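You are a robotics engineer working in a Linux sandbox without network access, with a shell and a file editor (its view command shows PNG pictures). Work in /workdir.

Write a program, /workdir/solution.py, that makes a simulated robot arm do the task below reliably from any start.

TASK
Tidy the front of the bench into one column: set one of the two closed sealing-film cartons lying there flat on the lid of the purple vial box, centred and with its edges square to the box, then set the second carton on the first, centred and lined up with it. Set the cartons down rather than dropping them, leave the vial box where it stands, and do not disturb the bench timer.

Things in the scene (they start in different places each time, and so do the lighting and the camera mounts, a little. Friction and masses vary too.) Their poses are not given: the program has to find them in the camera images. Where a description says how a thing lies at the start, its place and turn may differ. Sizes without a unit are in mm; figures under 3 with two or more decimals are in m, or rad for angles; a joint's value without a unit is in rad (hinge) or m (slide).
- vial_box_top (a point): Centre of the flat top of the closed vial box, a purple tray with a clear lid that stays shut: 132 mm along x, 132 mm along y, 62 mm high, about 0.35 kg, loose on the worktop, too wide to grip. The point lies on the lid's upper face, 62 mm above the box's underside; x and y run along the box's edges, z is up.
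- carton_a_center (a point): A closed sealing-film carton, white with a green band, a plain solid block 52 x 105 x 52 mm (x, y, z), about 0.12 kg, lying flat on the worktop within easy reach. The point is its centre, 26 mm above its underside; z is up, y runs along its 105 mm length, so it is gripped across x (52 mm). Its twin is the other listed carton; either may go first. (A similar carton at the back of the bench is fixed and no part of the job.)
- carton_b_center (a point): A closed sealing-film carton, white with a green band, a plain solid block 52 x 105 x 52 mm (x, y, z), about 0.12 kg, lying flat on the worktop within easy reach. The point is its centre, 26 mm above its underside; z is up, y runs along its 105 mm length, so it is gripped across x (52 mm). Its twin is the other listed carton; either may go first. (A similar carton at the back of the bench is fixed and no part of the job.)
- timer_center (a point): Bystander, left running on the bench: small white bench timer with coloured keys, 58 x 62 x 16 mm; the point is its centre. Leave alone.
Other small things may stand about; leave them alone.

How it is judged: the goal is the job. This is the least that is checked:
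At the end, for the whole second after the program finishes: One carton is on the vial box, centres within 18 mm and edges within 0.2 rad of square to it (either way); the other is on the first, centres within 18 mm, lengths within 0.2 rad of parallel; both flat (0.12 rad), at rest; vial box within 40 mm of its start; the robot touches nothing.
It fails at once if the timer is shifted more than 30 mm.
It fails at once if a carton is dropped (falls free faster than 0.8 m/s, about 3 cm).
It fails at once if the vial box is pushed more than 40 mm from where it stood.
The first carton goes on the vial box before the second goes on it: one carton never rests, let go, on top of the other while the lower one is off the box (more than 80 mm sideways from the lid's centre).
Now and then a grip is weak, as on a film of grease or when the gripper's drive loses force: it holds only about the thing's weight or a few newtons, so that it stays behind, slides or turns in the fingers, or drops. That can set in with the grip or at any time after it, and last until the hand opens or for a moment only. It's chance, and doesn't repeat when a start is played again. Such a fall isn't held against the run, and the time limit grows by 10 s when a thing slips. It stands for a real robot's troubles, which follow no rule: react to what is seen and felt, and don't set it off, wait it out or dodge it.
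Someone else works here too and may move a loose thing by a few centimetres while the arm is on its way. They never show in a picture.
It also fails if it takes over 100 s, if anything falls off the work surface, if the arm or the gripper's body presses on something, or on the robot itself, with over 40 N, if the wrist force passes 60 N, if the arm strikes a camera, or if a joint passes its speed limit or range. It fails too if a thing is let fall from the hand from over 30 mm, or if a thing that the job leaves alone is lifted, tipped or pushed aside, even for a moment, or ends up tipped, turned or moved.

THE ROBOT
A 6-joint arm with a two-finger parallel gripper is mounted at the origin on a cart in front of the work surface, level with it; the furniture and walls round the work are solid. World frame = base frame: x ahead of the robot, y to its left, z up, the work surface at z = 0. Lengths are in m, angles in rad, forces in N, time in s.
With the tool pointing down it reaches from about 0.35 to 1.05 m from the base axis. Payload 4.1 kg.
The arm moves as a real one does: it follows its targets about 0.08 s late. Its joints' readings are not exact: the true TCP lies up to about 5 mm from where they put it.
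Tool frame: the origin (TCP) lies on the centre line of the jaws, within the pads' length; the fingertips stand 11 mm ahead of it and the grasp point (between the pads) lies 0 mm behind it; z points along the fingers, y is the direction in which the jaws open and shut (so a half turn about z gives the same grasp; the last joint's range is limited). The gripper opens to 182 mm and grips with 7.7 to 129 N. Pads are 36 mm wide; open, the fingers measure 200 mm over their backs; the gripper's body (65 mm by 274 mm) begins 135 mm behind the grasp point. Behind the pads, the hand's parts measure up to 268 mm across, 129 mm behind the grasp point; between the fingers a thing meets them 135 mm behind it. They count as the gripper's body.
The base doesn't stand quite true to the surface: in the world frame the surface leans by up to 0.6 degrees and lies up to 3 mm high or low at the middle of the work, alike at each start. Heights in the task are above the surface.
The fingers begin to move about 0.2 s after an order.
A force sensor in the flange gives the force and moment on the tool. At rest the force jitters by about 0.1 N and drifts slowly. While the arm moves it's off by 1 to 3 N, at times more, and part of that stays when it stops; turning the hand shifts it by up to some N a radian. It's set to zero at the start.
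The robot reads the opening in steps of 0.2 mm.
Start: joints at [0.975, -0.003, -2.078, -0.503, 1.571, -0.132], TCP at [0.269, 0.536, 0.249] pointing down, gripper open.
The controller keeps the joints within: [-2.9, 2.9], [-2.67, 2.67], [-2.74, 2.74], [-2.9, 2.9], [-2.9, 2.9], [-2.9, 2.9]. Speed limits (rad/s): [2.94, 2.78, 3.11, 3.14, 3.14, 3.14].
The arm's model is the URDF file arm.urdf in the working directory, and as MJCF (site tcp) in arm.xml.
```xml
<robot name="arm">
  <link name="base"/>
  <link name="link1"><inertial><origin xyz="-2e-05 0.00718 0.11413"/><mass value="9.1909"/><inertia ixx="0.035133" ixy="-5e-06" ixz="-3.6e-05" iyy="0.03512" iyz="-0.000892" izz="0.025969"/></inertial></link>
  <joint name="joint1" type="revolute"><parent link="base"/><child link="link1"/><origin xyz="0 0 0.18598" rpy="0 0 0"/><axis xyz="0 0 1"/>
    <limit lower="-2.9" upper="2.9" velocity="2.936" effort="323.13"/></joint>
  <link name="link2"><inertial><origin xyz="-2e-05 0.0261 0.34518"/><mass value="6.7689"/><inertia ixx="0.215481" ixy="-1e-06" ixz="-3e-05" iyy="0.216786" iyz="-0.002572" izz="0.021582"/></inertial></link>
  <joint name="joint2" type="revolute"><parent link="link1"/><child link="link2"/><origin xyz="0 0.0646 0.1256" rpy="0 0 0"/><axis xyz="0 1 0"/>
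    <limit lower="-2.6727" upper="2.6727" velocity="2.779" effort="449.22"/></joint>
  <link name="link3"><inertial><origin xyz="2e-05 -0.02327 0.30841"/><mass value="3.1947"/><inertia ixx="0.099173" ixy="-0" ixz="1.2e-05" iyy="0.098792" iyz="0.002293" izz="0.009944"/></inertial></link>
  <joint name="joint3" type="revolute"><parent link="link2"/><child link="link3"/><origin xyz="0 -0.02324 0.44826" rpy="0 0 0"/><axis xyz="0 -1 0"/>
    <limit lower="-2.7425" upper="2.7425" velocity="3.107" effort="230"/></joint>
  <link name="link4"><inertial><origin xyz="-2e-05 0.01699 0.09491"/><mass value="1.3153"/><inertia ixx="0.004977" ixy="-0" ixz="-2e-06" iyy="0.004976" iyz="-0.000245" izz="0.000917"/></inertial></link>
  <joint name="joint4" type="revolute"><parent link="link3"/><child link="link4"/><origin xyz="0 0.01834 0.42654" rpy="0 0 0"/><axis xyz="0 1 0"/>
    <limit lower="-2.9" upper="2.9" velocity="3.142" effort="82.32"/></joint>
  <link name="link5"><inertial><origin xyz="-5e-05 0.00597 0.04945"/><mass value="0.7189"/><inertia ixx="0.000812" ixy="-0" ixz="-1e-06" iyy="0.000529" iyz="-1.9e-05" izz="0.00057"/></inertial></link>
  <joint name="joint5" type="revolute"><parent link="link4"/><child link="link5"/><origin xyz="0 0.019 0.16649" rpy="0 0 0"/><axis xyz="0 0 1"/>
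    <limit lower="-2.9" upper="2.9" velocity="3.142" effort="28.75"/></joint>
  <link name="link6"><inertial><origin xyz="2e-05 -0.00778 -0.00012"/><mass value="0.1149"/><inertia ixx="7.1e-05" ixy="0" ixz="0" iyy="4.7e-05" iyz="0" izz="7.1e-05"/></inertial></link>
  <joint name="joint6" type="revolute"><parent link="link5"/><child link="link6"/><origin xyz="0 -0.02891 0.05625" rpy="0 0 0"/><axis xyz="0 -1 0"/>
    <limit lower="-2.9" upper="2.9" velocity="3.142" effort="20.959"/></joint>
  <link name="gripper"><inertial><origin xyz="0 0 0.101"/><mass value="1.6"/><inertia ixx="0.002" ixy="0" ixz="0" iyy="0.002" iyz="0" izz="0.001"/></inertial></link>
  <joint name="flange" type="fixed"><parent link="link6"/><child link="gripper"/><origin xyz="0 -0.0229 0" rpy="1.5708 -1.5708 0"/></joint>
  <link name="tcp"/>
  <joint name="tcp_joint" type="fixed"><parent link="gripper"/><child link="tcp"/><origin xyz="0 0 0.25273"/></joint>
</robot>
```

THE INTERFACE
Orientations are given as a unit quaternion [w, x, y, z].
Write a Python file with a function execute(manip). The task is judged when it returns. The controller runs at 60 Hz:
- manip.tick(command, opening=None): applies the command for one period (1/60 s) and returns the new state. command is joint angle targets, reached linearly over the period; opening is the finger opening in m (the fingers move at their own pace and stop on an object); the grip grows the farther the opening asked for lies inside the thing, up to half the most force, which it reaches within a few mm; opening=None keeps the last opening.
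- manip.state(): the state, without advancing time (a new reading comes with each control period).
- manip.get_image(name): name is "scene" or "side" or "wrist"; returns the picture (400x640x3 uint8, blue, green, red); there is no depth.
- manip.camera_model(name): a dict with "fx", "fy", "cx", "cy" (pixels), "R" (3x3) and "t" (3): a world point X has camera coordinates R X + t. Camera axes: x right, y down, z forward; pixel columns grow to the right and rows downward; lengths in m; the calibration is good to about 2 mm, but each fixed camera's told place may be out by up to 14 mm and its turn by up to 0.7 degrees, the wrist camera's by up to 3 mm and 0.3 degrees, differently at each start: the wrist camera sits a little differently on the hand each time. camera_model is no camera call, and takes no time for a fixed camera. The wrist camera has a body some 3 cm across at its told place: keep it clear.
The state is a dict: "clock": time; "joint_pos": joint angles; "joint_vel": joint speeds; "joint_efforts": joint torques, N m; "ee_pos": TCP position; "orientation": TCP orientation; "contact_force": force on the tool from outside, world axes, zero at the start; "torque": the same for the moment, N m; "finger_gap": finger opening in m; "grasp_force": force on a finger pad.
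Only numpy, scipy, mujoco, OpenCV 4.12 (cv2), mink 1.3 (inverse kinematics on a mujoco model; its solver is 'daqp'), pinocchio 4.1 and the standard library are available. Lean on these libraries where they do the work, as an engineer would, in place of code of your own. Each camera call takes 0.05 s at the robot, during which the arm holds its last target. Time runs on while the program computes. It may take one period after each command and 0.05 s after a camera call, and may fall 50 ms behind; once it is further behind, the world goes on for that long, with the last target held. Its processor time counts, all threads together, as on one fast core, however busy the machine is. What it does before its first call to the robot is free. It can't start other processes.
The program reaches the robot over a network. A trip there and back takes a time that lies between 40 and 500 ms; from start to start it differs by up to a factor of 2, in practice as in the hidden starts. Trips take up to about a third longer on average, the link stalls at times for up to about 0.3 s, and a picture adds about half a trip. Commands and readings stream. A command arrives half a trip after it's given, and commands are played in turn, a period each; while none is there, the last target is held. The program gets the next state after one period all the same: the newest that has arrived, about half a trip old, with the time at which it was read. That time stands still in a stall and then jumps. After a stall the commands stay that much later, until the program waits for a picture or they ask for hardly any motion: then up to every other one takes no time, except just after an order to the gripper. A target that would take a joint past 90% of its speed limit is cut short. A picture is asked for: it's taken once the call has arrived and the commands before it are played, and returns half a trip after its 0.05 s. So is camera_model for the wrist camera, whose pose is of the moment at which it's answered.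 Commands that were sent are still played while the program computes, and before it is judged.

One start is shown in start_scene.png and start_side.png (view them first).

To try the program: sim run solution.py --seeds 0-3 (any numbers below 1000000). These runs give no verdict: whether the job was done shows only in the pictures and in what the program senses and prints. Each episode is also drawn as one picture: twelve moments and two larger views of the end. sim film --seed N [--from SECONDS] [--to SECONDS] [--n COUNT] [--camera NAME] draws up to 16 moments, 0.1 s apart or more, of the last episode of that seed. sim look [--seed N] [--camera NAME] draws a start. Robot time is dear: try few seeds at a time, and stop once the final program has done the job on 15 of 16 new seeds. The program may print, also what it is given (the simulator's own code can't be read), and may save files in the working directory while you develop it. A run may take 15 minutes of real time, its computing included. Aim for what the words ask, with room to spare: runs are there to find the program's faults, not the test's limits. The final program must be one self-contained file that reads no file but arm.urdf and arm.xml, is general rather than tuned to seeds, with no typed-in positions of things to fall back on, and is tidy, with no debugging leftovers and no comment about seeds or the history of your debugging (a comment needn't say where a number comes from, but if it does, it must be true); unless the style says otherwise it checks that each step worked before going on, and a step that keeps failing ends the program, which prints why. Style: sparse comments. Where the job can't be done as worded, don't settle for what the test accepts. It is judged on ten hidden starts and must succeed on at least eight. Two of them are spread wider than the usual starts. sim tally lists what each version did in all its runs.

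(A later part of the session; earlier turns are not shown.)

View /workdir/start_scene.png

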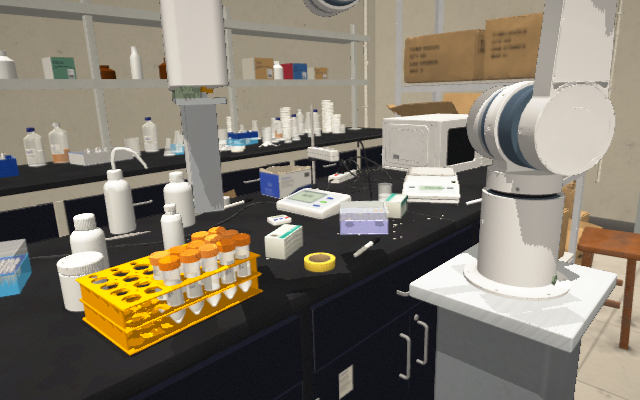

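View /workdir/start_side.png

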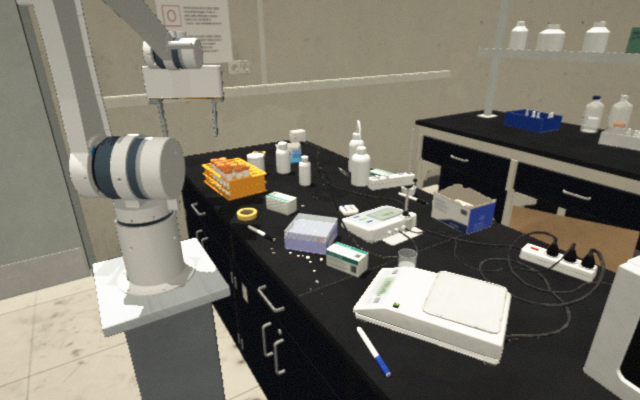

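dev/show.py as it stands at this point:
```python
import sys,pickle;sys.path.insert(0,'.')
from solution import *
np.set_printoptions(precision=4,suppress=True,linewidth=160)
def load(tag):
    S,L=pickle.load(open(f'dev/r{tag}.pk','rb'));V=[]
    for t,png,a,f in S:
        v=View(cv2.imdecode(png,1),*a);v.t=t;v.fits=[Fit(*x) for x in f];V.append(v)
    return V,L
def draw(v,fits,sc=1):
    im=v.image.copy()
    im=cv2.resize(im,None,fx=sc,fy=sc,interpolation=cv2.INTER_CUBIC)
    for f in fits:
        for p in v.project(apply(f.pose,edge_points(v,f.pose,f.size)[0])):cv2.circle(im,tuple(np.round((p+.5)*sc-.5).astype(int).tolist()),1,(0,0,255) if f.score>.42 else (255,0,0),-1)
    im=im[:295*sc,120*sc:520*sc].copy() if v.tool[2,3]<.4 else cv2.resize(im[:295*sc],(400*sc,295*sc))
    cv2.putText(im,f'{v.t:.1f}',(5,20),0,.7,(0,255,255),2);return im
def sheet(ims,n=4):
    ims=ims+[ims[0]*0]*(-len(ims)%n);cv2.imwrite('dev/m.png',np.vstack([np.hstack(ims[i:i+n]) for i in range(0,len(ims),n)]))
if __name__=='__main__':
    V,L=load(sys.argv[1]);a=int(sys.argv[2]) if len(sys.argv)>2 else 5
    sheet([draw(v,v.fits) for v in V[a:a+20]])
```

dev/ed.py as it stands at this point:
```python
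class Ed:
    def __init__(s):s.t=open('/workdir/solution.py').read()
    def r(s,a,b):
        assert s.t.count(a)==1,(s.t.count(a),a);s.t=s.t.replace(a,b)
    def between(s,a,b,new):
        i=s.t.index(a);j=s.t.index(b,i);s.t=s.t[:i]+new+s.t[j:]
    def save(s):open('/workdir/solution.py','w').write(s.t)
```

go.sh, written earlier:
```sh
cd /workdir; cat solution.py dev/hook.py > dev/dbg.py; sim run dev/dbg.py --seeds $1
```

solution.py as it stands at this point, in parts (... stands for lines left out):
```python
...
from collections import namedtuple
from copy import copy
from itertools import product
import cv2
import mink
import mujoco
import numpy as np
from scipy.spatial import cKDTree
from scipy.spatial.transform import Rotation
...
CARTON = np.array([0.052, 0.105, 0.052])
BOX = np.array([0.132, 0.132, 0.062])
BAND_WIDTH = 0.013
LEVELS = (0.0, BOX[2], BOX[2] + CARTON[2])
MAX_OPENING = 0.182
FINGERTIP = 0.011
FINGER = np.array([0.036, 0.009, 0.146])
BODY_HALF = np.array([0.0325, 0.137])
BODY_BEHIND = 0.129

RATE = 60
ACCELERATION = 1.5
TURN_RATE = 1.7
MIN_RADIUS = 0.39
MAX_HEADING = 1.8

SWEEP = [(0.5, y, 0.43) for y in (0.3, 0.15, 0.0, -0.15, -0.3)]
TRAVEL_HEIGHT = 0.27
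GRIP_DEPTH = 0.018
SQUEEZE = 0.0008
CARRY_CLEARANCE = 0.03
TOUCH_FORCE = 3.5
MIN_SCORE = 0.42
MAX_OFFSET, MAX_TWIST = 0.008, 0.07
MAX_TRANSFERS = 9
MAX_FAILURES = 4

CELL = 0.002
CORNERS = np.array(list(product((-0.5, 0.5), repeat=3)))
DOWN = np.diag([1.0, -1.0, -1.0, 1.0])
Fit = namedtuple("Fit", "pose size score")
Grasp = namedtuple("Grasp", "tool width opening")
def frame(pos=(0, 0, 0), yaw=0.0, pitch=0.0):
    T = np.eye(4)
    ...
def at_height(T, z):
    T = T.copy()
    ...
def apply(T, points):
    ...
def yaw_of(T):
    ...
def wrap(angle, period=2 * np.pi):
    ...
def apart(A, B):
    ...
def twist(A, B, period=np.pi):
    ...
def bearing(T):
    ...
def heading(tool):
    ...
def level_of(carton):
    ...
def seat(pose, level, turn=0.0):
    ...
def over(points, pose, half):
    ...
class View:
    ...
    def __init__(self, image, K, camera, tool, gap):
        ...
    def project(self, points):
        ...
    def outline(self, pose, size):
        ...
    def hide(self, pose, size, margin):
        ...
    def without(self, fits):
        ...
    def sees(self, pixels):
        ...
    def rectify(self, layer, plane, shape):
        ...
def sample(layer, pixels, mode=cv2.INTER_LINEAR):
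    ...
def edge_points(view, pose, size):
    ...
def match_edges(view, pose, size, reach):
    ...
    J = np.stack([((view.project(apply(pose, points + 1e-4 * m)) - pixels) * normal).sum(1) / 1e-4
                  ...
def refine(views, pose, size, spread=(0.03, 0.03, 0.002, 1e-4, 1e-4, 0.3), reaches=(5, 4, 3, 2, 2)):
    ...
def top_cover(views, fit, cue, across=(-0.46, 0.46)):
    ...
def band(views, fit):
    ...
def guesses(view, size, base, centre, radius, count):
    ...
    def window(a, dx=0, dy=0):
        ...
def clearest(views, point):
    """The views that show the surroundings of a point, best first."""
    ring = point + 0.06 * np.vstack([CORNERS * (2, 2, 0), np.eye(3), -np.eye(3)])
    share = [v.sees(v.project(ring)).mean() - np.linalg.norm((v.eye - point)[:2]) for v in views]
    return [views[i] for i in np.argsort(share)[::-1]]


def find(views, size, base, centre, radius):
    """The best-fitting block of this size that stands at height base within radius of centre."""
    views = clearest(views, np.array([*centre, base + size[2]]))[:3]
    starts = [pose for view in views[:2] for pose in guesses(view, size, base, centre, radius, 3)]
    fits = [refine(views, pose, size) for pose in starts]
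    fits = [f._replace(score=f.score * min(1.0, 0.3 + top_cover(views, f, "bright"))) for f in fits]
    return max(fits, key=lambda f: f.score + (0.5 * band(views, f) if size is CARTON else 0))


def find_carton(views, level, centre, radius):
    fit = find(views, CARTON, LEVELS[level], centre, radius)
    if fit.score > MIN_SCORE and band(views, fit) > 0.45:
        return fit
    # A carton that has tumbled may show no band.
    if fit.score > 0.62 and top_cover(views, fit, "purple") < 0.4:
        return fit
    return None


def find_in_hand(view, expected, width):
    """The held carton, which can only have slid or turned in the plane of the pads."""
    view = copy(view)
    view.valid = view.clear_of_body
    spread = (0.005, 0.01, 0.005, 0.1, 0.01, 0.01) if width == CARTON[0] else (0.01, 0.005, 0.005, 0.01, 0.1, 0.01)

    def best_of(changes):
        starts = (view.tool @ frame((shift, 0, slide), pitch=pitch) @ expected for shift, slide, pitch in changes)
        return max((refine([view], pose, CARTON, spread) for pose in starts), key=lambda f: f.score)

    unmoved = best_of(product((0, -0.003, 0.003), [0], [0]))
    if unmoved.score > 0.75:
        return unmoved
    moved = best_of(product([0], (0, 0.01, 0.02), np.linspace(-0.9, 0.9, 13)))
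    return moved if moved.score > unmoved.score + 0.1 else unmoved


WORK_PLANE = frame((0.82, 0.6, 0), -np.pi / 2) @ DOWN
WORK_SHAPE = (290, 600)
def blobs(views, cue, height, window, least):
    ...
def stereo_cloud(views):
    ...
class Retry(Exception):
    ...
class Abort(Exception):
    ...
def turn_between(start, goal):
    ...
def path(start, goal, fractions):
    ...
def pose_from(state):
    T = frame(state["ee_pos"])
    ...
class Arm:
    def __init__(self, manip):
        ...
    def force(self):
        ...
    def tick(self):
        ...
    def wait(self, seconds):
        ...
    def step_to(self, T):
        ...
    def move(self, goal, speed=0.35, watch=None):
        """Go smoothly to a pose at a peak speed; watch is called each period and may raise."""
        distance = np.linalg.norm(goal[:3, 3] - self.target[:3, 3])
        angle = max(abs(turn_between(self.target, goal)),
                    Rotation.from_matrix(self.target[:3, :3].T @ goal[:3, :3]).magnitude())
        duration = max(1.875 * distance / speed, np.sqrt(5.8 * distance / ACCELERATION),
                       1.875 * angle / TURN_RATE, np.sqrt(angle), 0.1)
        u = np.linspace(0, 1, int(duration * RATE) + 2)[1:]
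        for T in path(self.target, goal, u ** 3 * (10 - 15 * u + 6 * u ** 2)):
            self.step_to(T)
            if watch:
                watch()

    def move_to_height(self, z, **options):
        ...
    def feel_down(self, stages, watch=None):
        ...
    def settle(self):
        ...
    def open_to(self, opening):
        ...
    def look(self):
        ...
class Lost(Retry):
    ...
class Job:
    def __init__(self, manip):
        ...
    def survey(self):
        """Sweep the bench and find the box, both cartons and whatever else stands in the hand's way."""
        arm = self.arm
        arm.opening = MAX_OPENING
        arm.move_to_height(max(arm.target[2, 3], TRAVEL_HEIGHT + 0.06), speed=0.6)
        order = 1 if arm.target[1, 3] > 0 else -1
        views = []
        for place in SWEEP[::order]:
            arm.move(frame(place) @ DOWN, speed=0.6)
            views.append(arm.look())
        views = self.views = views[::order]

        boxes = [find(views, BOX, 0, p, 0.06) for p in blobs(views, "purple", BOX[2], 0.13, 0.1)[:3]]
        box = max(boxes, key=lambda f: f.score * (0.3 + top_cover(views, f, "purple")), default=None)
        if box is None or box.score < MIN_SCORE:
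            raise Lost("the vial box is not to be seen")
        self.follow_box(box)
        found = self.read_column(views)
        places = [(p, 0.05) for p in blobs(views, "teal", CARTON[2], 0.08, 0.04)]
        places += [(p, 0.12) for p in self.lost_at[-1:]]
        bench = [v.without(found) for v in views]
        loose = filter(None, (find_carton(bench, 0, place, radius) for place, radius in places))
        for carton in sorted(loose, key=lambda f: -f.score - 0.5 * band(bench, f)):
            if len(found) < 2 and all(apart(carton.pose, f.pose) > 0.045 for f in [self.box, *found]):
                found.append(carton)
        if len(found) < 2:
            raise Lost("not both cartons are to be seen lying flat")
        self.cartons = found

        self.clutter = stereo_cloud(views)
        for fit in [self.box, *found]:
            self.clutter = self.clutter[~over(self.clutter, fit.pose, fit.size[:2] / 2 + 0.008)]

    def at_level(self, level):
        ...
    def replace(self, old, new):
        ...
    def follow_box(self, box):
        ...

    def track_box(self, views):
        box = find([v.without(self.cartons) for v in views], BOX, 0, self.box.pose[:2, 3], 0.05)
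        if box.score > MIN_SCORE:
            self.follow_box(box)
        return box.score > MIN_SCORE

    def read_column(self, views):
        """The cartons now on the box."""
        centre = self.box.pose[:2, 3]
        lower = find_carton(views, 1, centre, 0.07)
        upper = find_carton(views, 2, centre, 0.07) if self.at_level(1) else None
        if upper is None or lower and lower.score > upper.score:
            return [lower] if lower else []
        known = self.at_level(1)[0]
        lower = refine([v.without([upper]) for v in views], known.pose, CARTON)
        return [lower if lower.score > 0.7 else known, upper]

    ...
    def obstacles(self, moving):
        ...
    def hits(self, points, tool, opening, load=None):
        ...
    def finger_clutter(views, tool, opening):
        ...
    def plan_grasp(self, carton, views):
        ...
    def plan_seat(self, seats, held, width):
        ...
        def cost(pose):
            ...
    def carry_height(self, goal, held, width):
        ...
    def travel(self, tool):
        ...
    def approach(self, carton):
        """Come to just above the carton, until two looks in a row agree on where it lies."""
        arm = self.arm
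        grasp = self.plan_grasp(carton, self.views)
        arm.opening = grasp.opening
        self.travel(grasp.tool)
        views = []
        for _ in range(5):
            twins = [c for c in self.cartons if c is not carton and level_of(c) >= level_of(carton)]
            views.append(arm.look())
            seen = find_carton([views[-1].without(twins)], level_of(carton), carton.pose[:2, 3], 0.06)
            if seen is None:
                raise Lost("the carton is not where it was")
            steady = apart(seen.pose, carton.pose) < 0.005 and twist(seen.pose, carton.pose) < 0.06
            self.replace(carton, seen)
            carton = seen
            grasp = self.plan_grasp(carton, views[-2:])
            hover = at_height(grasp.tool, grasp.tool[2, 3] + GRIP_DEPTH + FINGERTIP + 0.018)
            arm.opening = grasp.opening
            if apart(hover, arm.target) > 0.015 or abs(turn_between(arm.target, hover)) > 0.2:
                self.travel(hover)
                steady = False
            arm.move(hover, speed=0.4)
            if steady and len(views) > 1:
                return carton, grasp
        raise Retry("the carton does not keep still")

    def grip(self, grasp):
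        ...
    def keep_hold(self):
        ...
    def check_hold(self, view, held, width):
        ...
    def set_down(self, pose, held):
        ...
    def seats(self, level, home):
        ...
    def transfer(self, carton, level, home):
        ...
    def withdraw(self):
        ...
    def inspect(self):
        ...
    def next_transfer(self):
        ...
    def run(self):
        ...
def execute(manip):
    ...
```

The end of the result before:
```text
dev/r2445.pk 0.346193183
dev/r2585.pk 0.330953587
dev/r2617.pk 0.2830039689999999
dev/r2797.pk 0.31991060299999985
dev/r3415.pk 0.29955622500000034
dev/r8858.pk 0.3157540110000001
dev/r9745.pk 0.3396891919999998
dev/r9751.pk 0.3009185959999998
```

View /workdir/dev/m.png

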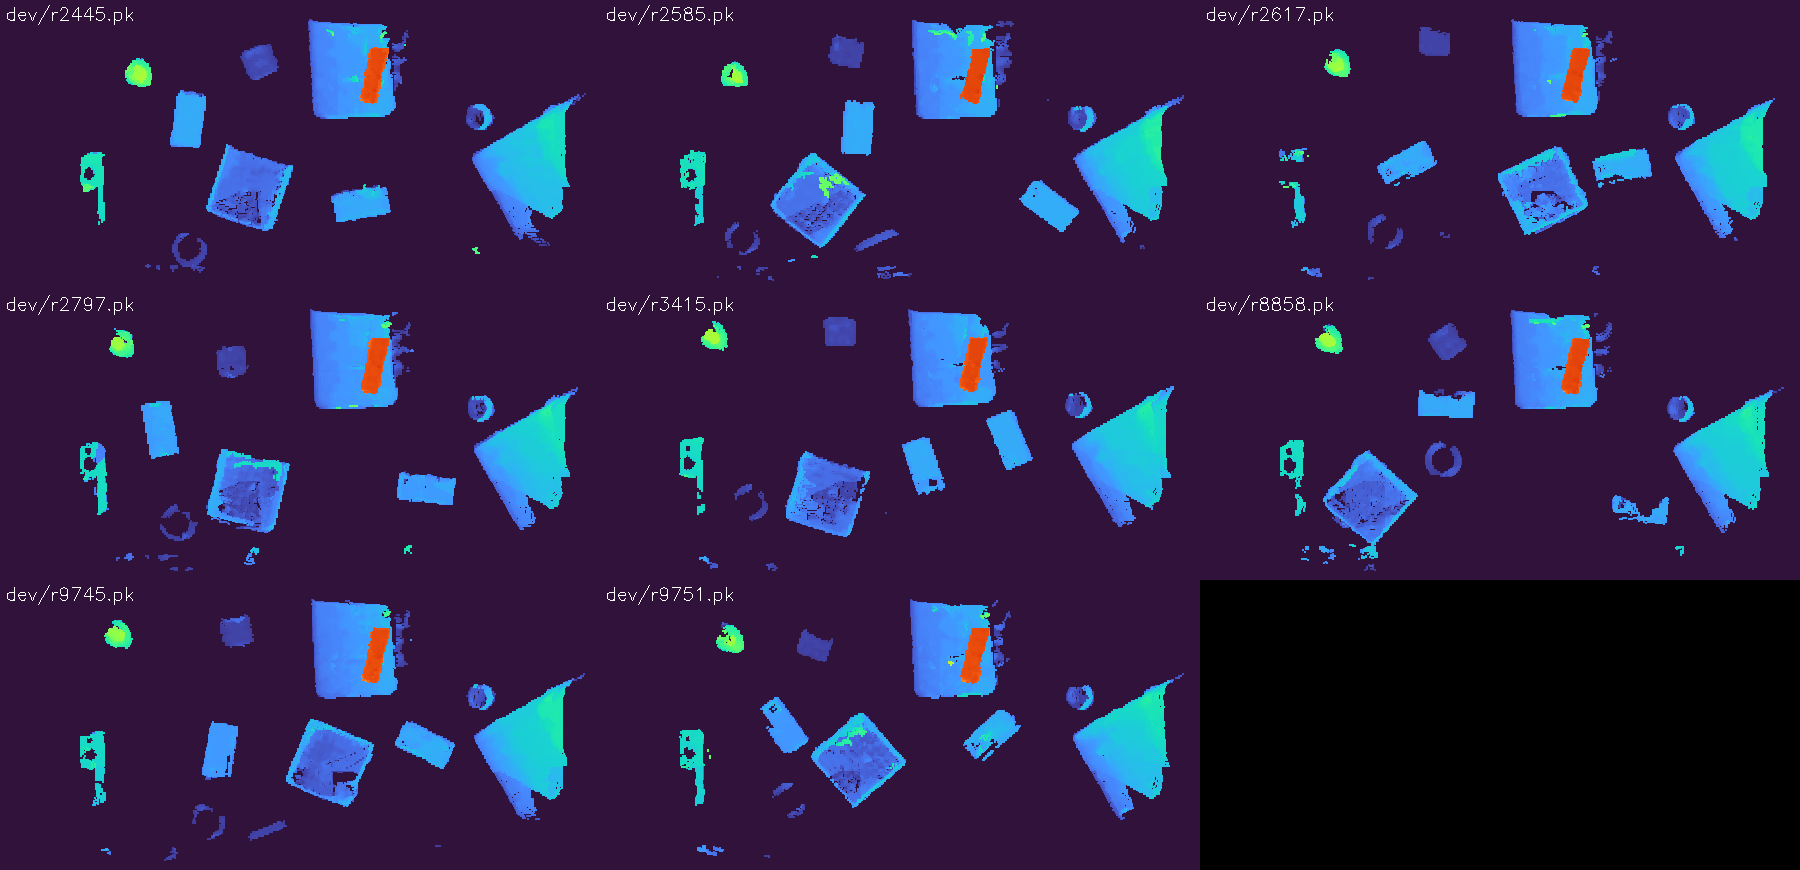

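```bash
cd /workdir; rm dev/r2797.pk dev/r2585.pk; sh dev/go.sh 20,23,26,27,28,29 > dev/out.txt; grep -v -e drawn -e " find " dev/out.txt
```

```text
seed 20: ran (60.42 s, 2.7 s of it while the program computed)
  peaks (forces smoothed over 0.04 s; joint_speed as a share of its limit): {'wrist_N': 17.25, 'joint_speed': 0.53}; upsets: ['carton_a was moved 26 mm at 11.9 s']
  printed:
      14.7 grip w 0.052 o 0.088 head -0.35
      19.4 find_in_hand ctn [ 0.0004 -0.0001  0.0091] yaw 1.571 tilt 0.02 s 0.74 b 0.83
      21.1 find_in_hand ctn [-0.0002 -0.0001  0.0103] yaw 1.570 tilt 0.02 s 0.78 b 0.80
      25.5 feel True z 0.0954
    29.4 s: the column is not as expected
      43.7 grip w 0.052 o 0.088 head -1.17
      48.8 find_in_hand ctn [-0.      0.0002  0.0095] yaw -1.573 tilt 0.01 s 0.81 b 0.79
      51.2 find_in_hand ctn [-0.001   0.0001  0.0099] yaw -1.572 tilt 0.01 s 0.78 b 0.81
      55.1 feel True z 0.1464
    Column built: first carton 1.3 mm and 0.003 rad off the box, second 2.2 mm and 0.024 rad off the first
    tag 2797
seed 23: ran (48.33 s, 1.76 s of it while the program computed)
  peaks (forces smoothed over 0.04 s; joint_speed as a share of its limit): {'wrist_N': 12.04, 'joint_speed': 0.84}; upsets: ['carton_a was moved 27 mm at 10.0 s']
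  printed:
      12.8 grip w 0.052 o 0.088 head -0.24
      17.6 find_in_hand ctn [0.0008 0.0018 0.0082] yaw 1.572 tilt 0.02 s 0.87 b 0.86
      19.3 find_in_hand ctn [0.0001 0.0017 0.0091] yaw 1.571 tilt 0.01 s 0.85 b 0.85
      22.9 feel True z 0.0955
      30.8 grip w 0.052 o 0.088 head 1.53
      35.6 find_in_hand ctn [0.0013 0.     0.0091] yaw 1.570 tilt 0.07 s 0.86 b 0.79
      38.8 find_in_hand ctn [-0.0011  0.0003  0.0097] yaw 1.574 tilt 0.01 s 0.86 b 0.81
      43.0 feel True z 0.1463
    Column built: first carton 0.3 mm and 0.002 rad off the box, second 3.0 mm and 0.005 rad off the first
    tag 2585
seed 26: ran (48.78 s, 1.52 s of it while the program computed)
  peaks (forces smoothed over 0.04 s; joint_speed as a share of its limit): {'wrist_N': 15.61, 'joint_speed': 0.66}
  printed:
      12.5 grip w 0.052 o 0.088 head 0.49
      17.3 find_in_hand ctn [ 0.0017 -0.001   0.0104] yaw 1.572 tilt 0.02 s 0.86 b 0.84
      18.9 find_in_hand ctn [ 0.0012 -0.0009  0.0116] yaw 1.574 tilt 0.01 s 0.91 b 0.83
      23.1 feel True z 0.0949
      31.2 grip w 0.052 o 0.088 head -1.21
      36.6 find_in_hand ctn [-0.     -0.0009  0.0097] yaw 1.570 tilt 0.01 s 0.88 b 0.87
      39.1 find_in_hand ctn [-0.0006 -0.0008  0.0106] yaw 1.570 tilt 0.01 s 0.90 b 0.87
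      43.1 feel True z 0.1476
    Column built: first carton 2.2 mm and 0.003 rad off the box, second 3.4 mm and 0.013 rad off the first
    tag 3463
seed 27: ran (68.6 s, 1.85 s of it while the program computed)
  peaks (forces smoothed over 0.04 s; joint_speed as a share of its limit): {'wrist_N': 15.36, 'joint_speed': 0.58}; upsets: ['carton_a was moved 32 mm at 9.5 s']
  printed:
      12.5 grip w 0.052 o 0.088 head 0.92
      17.9 find_in_hand ctn [-0.0025  0.0017  0.0136] yaw 1.572 tilt 0.03 s 0.77 b 0.86
      20.3 find_in_hand ctn [-0.003   0.0019  0.0165] yaw 1.572 tilt 0.01 s 0.77 b 0.70
      25.3 feel True z 0.0967
      33.8 grip w 0.105 o 0.141 head 0.90
      39.1 find_in_hand ctn [-0.001   0.0029  0.0097] yaw -3.141 tilt 0.05 s 0.89 b 0.88
      42.5 find_in_hand ctn [-0.0013  0.003   0.0095] yaw -3.141 tilt 0.04 s 0.86 b 0.87
      45.8 feel True z 0.1492
      54.1 grip w 0.052 o 0.088 head -0.57
      58.5 find_in_hand ctn [0.001  0.0034 0.0141] yaw 1.569 tilt 0.01 s 0.91 b 0.85
      59.1 find_in_hand ctn [0.0011 0.0034 0.0155] yaw 1.569 tilt 0.02 s 0.90 b 0.87
      63.5 feel True z 0.1482
    Column built: first carton 3.1 mm and 0.002 rad off the box, second 3.0 mm and 0.002 rad off the first
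    tag 3348
seed 28: ran (49.79 s, 1.39 s of it while the program computed)
  peaks (forces smoothed over 0.04 s; joint_speed as a share of its limit): {'wrist_N': 12.26, 'joint_speed': 0.45}
  printed:
      12.8 grip w 0.052 o 0.088 head 0.07
      17.7 find_in_hand ctn [ 0.0002 -0.0013  0.0123] yaw 1.571 tilt 0.02 s 0.83 b 0.85
      19.4 find_in_hand ctn [-0.0002 -0.0013  0.0137] yaw 1.573 tilt 0.01 s 0.93 b 0.78
      23.9 feel True z 0.0955
      31.7 grip w 0.052 o 0.088 head 0.41
      36.7 find_in_hand ctn [ 0.0006 -0.0014  0.0122] yaw 1.571 tilt 0.02 s 0.83 b 0.88
      39.6 find_in_hand ctn [ 0.0003 -0.0013  0.014 ] yaw 1.573 tilt 0.01 s 0.89 b 0.81
      44.0 feel True z 0.1466
    Column built: first carton 3.1 mm and 0.003 rad off the box, second 3.4 mm and 0.006 rad off the first
    tag 8466
seed 29: ran (47.06 s, 1.35 s of it while the program computed)
  peaks (forces smoothed over 0.04 s; joint_speed as a share of its limit): {'wrist_N': 18.42, 'joint_speed': 0.46}
  printed:
      13.5 grip w 0.052 o 0.088 head 0.67
      18.3 find_in_hand ctn [0.0001 0.0014 0.0095] yaw 1.570 tilt 0.02 s 0.92 b 0.86
      19.8 find_in_hand ctn [-0.0004  0.0013  0.0103] yaw 1.569 tilt 0.01 s 0.95 b 0.87
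      24.0 feel True z 0.0953
      31.5 grip w 0.052 o 0.088 head 1.17
      36.5 find_in_hand ctn [-0.      0.0014  0.01  ] yaw 1.571 tilt 0.01 s 0.95 b 0.87
      38.3 find_in_hand ctn [-0.0008  0.0013  0.0107] yaw 1.570 tilt 0.00 s 0.95 b 0.87
      41.9 feel True z 0.1489
    Column built: first carton 2.8 mm and 0.004 rad off the box, second 2.2 mm and 0.012 rad off the first
    tag 4010
6 run
```

```bash
cd /workdir; awk '/^seed 20: ran/,/tag/' dev/out.txt | sed -n 10,26p; awk '/^seed 27: ran/,/tag/' dev/out.txt; python3 - <<'E'
import sys;sys.path.insert(0,'dev')
from show import *
I=[]
for tag,idx in((2797,(9,10)),(3348,(8,9,10,13,14,15,16))):
    V,_=load(tag);I+=[draw(V[i],V[i].fits,2)[100:,100:700] for i in idx]
sheet(I,3)
V,L=load(2585)
E
```

View /workdir/dev/m.png

```text
      14.7 grip w 0.052 o 0.088 head -0.35
      19.4 find_in_hand ctn [ 0.0004 -0.0001  0.0091] yaw 1.571 tilt 0.02 s 0.74 b 0.83
      21.1 find_in_hand ctn [-0.0002 -0.0001  0.0103] yaw 1.570 tilt 0.02 s 0.78 b 0.80
      21.1 find box [0.423  0.1027 0.0332] yaw 1.336 tilt 0.00 s 0.93 b 0.00
      25.5 feel True z 0.0954
      29.4 find box [0.4229 0.1023 0.0337] yaw 1.337 tilt 0.00 s 0.86 b 0.00
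      29.4 find ctn [0.422  0.1035 0.087 ] yaw 1.333 tilt 0.00 s 0.56 b 0.91
      29.4 find ctn [0.4241 0.0527 0.1397] yaw 1.350 tilt 0.00 s 0.64 b 0.41
    29.4 s: the column is not as expected
      38.0 find box [0.4239 0.1014 0.0329] yaw -0.226 tilt 0.00 s 0.78 b 0.01
      38.0 find box [0.4228 0.1038 0.0316] yaw -0.226 tilt 0.00 s 0.77 b 0.02
      38.0 find ctn [0.4226 0.1017 0.0875] yaw 1.342 tilt 0.00 s 0.85 b 0.91
      38.0 find ctn [ 0.4241 -0.2543  0.0268] yaw -0.130 tilt 0.00 s 0.85 b 0.98
      38.0 find ctn [0.3947 0.065  0.027 ] yaw 1.339 tilt 0.00 s 0.65 b 0.00
      38.0 find ctn [ 0.2869 -0.5778  0.026 ] yaw 2.929 tilt 0.00 s 0.43 b 0.03
      38.0 find ctn [0.4268 0.058  0.0274] yaw 1.356 tilt 0.00 s 0.70 b 0.00
      41.8 find ctn [ 0.4274 -0.2509  0.0261] yaw -0.129 tilt 0.00 s 0.87 b 0.99
seed 27: ran (68.6 s, 1.85 s of it while the program computed)
  peaks (forces smoothed over 0.04 s; joint_speed as a share of its limit): {'wrist_N': 15.36, 'joint_speed': 0.58}; upsets: ['carton_a was moved 32 mm at 9.5 s']
  printed:
      7.5 find box [0.4941 0.2588 0.0312] yaw 1.482 tilt 0.00 s 0.83 b 0.00
      7.5 find ctn [ 0.4209 -0.0881  0.0264] yaw 2.329 tilt 0.00 s 0.78 b 0.91
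      7.5 find ctn [ 0.3359 -0.2773  0.0271] yaw 0.194 tilt 0.00 s 0.81 b 0.88
      7.5 find ctn [ 0.6124 -0.0938  0.0253] yaw 0.038 tilt 0.00 s 0.41 b 0.12
      7.5 find ctn [ 0.4185 -0.0858  0.0261] yaw 2.448 tilt 0.00 s 0.62 b 0.72
      10.2 find ctn [ 0.3957 -0.0678  0.0263] yaw 2.350 tilt 0.00 s 0.81 b 0.99
      12.3 find ctn [ 0.3959 -0.0681  0.0259] yaw 2.317 tilt 0.00 s 0.76 b 0.96
      12.5 grip w 0.052 o 0.088 head 0.92
      17.9 find_in_hand ctn [-0.0025  0.0017  0.0136] yaw 1.572 tilt 0.03 s 0.77 b 0.86
      20.3 find_in_hand ctn [-0.003   0.0019  0.0165] yaw 1.572 tilt 0.01 s 0.77 b 0.70
      20.3 find box [0.494  0.2617 0.0326] yaw -0.091 tilt 0.00 s 0.97 b 0.00
      25.3 feel True z 0.0967
      29.3 find box [0.4939 0.2607 0.0332] yaw 1.480 tilt 0.00 s 0.92 b 0.00
      29.3 find ctn [0.4939 0.2611 0.0864] yaw 1.477 tilt 0.00 s 0.73 b 0.93
      29.3 find ctn [0.5074 0.264  0.1404] yaw 1.492 tilt 0.00 s 0.62 b 0.41
      32.0 find ctn [ 0.3369 -0.278   0.0268] yaw 0.218 tilt 0.00 s 0.89 b 0.96
      33.6 find ctn [ 0.3365 -0.2764  0.0268] yaw 0.217 tilt 0.00 s 0.79 b 0.86
      33.8 grip w 0.105 o 0.141 head 0.90
      39.1 find_in_hand ctn [-0.001   0.0029  0.0097] yaw -3.141 tilt 0.05 s 0.89 b 0.88
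      42.5 find_in_hand ctn [-0.0013  0.003   0.0095] yaw -3.141 tilt 0.04 s 0.86 b 0.87
      42.5 find box [0.4974 0.2639 0.0319] yaw 1.480 tilt 0.00 s 0.92 b 0.00
      45.8 feel True z 0.1492
      49.5 find box [0.4981 0.2643 0.0332] yaw 1.484 tilt 0.00 s 0.89 b 0.00
      49.5 find ctn [0.4871 0.2559 0.0875] yaw 1.470 tilt 0.00 s 0.55 b 0.83
      49.5 find ctn [0.501  0.3035 0.1399] yaw 1.489 tilt 0.00 s 0.64 b 0.95
      52.4 find ctn [0.4934 0.2602 0.1398] yaw 1.478 tilt 0.00 s 0.80 b 0.92
      54.0 find ctn [0.4941 0.263  0.1392] yaw 1.487 tilt 0.00 s 0.81 b 0.92
      54.1 grip w 0.052 o 0.088 head -0.57
      58.5 find_in_hand ctn [0.001  0.0034 0.0141] yaw 1.569 tilt 0.01 s 0.91 b 0.85
      59.1 find_in_hand ctn [0.0011 0.0034 0.0155] yaw 1.569 tilt 0.02 s 0.90 b 0.87
      59.1 find box [0.4923 0.2611 0.0324] yaw 1.485 tilt 0.00 s 0.94 b 0.00
      63.5 feel True z 0.1482
      66.8 find box [0.494  0.2604 0.0327] yaw -0.094 tilt 0.00 s 0.89 b 0.00
      66.8 find ctn [0.48   0.2706 0.0885] yaw 1.481 tilt 0.00 s 0.60 b 0.53
      66.8 find ctn [0.4937 0.2601 0.1388] yaw 1.473 tilt 0.00 s 0.83 b 0.95
    Column built: first carton 3.1 mm and 0.002 rad off the box, second 3.0 mm and 0.002 rad off the first
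    tag 3348
```

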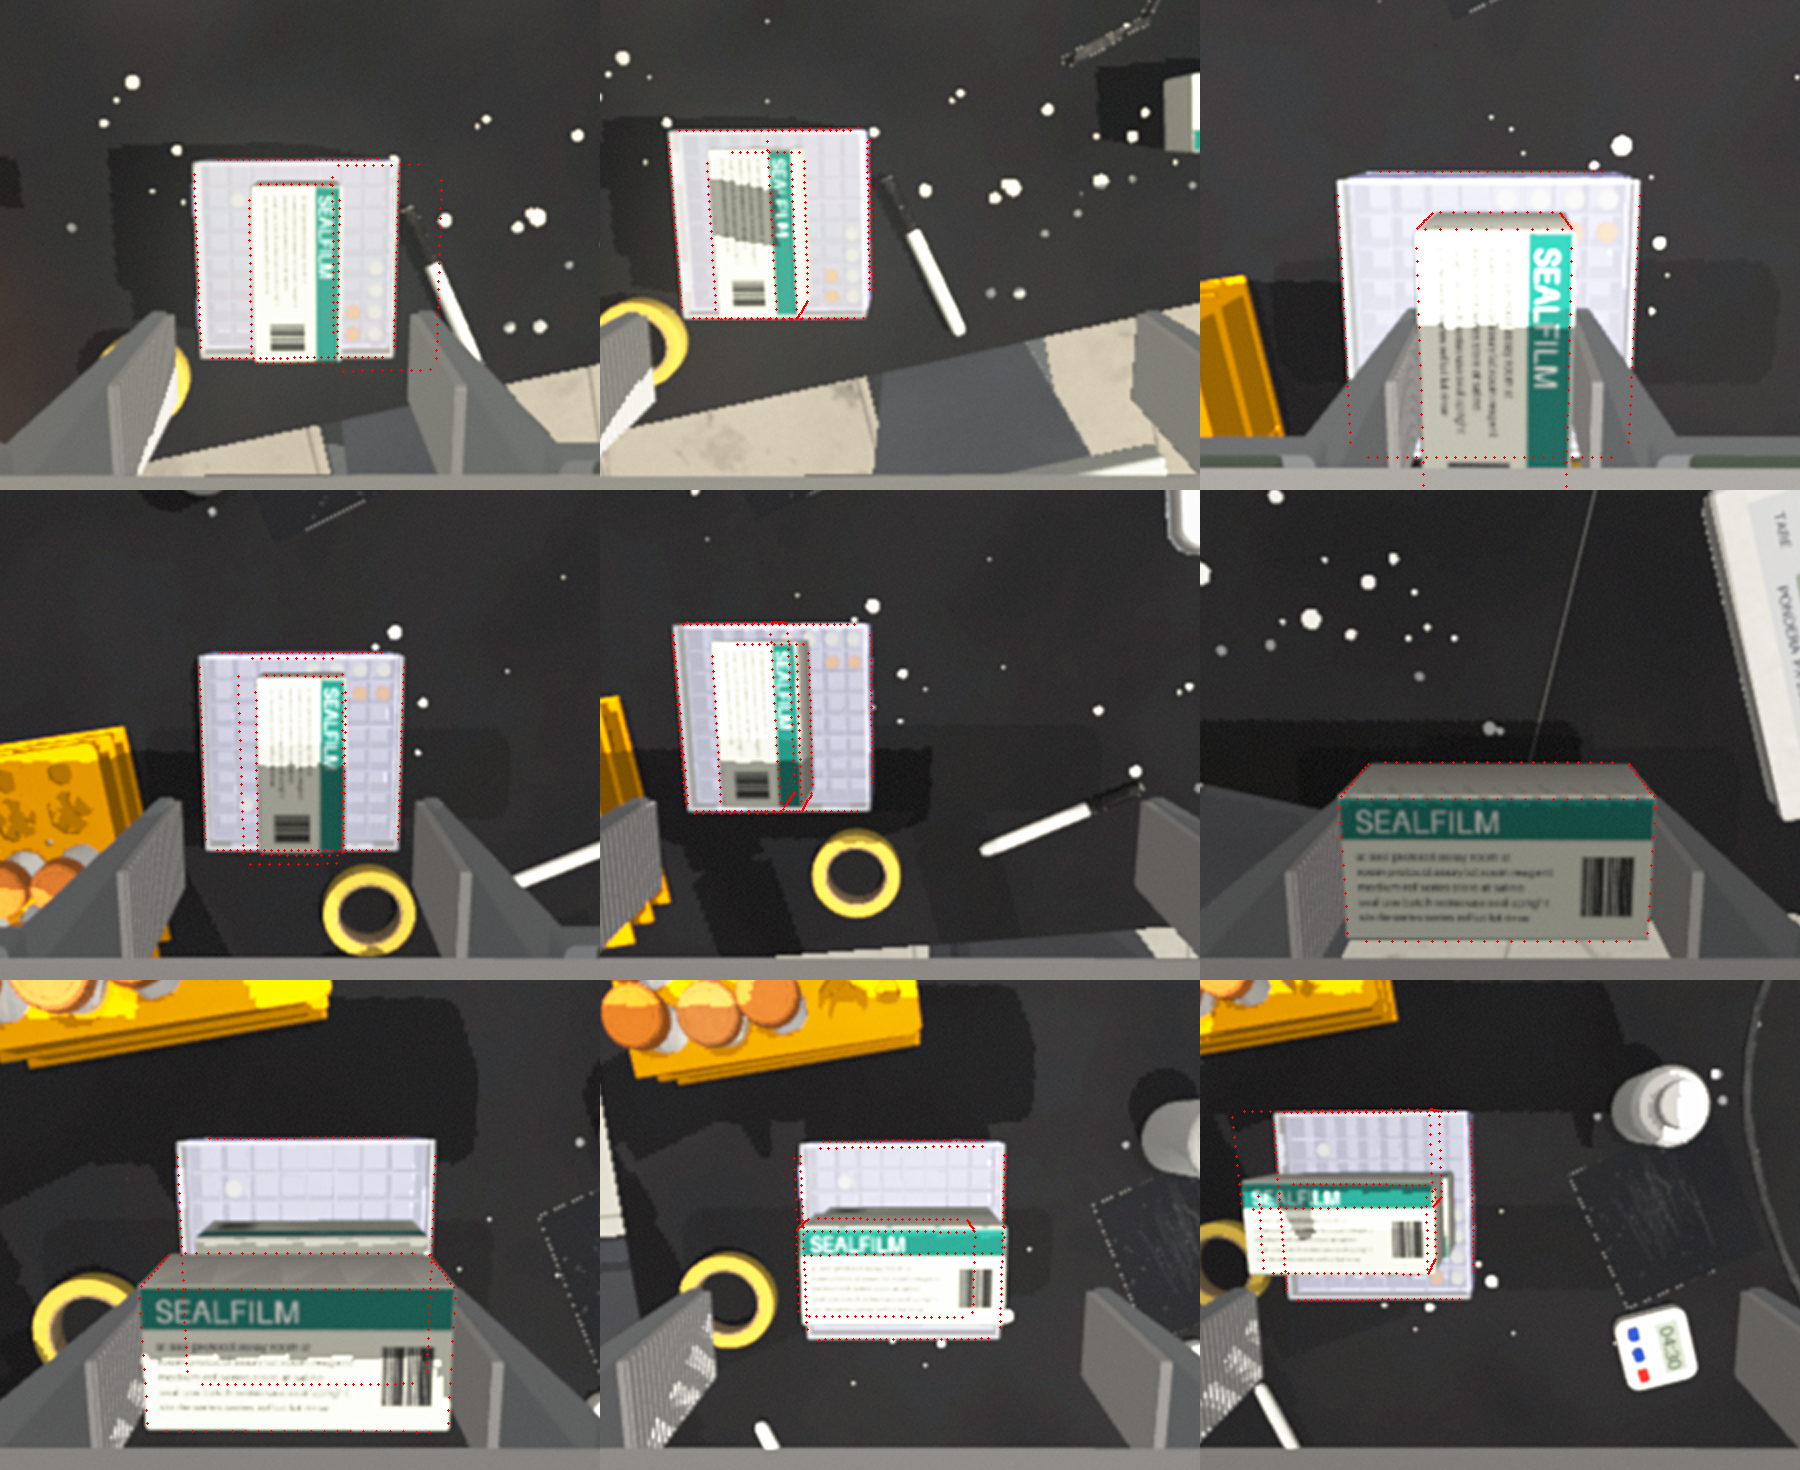

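```bash
cd /workdir; python3 - <<'E'
import sys;sys.path.insert(0,'dev')
from ed import Ed
e=Ed()
e.between("def find(views","def find_in_hand",'''def find(views, size, base, centre, radius):
    """The block of this size, standing at height base near centre, that fits best in edges and colours."""
    views = clearest(views, np.array([*centre, base + size[2]]))[:3]
    fits = []
    for pose in (pose for view in views[:2] for pose in guesses(view, size, base, centre, radius, 4)):
        fit = refine(views, pose, size)
        score = fit.score * min(1.0, 0.3 + top_cover(views, fit, "bright"))
        if size is CARTON:
            score += 0.5 * band(views, fit) - 0.6 * top_cover(views, fit, "purple")
        fits.append(fit._replace(score=score))
    return max(fits, key=lambda f: f.score)


''')
e.r('''    def read_column(self, views):''','''    def find_carton(self, views, level, centre, radius):
        fit = find(views, CARTON, LEVELS[level], centre, radius)
        return fit if fit.score > (TUMBLED_SCORE if self.lost_at else BANDED_SCORE) else None

    def read_column(self, views):''')
e.r("MIN_SCORE = 0.42\n","MIN_SCORE = 0.45\nBANDED_SCORE = 0.8\nTUMBLED_SCORE = 0.6  # a carton that has fallen may show no band\n")
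e.between("        lower = find_carton(views, 1","        known = ",'''        lower = self.find_carton(views, 1, centre, 0.07)
        upper = self.find_carton(views, 2, centre, 0.07) if self.at_level(1) and not self.at_level(0) else None
        if upper is None or lower and lower.score > upper.score + 0.1:
            return [lower] if lower else []
''')
e.r("bench = [v.without(found) for v in views]","bench = [v.without([self.box, *found]) for v in views]")
e.r("(find_carton(bench,","(self.find_carton(bench,")
e.r("key=lambda f: -f.score - 0.5 * band(bench, f)","key=lambda f: -f.score")
e.r("seen = find_carton(","seen = self.find_carton(")
e.r("angle = max(abs(turn_between(self.target, goal)),","angle = max(abs(turn_between(self.target, goal)), abs(heading(goal) - heading(self.target)),")
e.r("TURN_RATE = 1.7","TURN_RATE = 1.9")
e.save()
E
cat > dev/t4.py <<'E'
import sys,time,glob;sys.path.insert(0,'dev')
from show import *
for f in sorted(glob.glob('dev/r*.pk')):
    V,_=load(f[5:-3]);print(f)
    for i,v in enumerate(V):
        if abs(v.tool[2,3]-.30)<.004 and V[i-1].tool[2,3]>.26 and any(x.size[0]>.1 for x in V[i-1].fits+v.fits):
            W=V[i-1:i+1];c=[x for x in V[i-1].fits if x.size[0]>.1][0].pose
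            s=''
            for l in(1,2):
                r=find(W,CARTON,LEVELS[l],c[:2,3],.07);s+=f'   L{l} off {1000*apart(r.pose,c):4.1f} tw {twist(r.pose,c,np.pi/2):.3f} s {r.score:.2f}'
            print('  %.1f'%v.t,s)
E
OMP_NUM_THREADS=1 python3 dev/t4.py
```

```text
dev/r2445.pk
  32.1    L1 off  1.9 tw 0.000 s 1.19   L2 off 12.5 tw 0.011 s 0.70
Traceback (most recent call last):
  File "/workdir/dev/t4.py", line 7, in <module>
    W=V[i-1:i+1];c=[x for x in V[i-1].fits if x.size[0]>.1][0].pose
                   ~~~~~~~~~~~~~~~~~~~~~~~~~~~~~~~~~~~~~~~~^^^
IndexError: list index out of range
```

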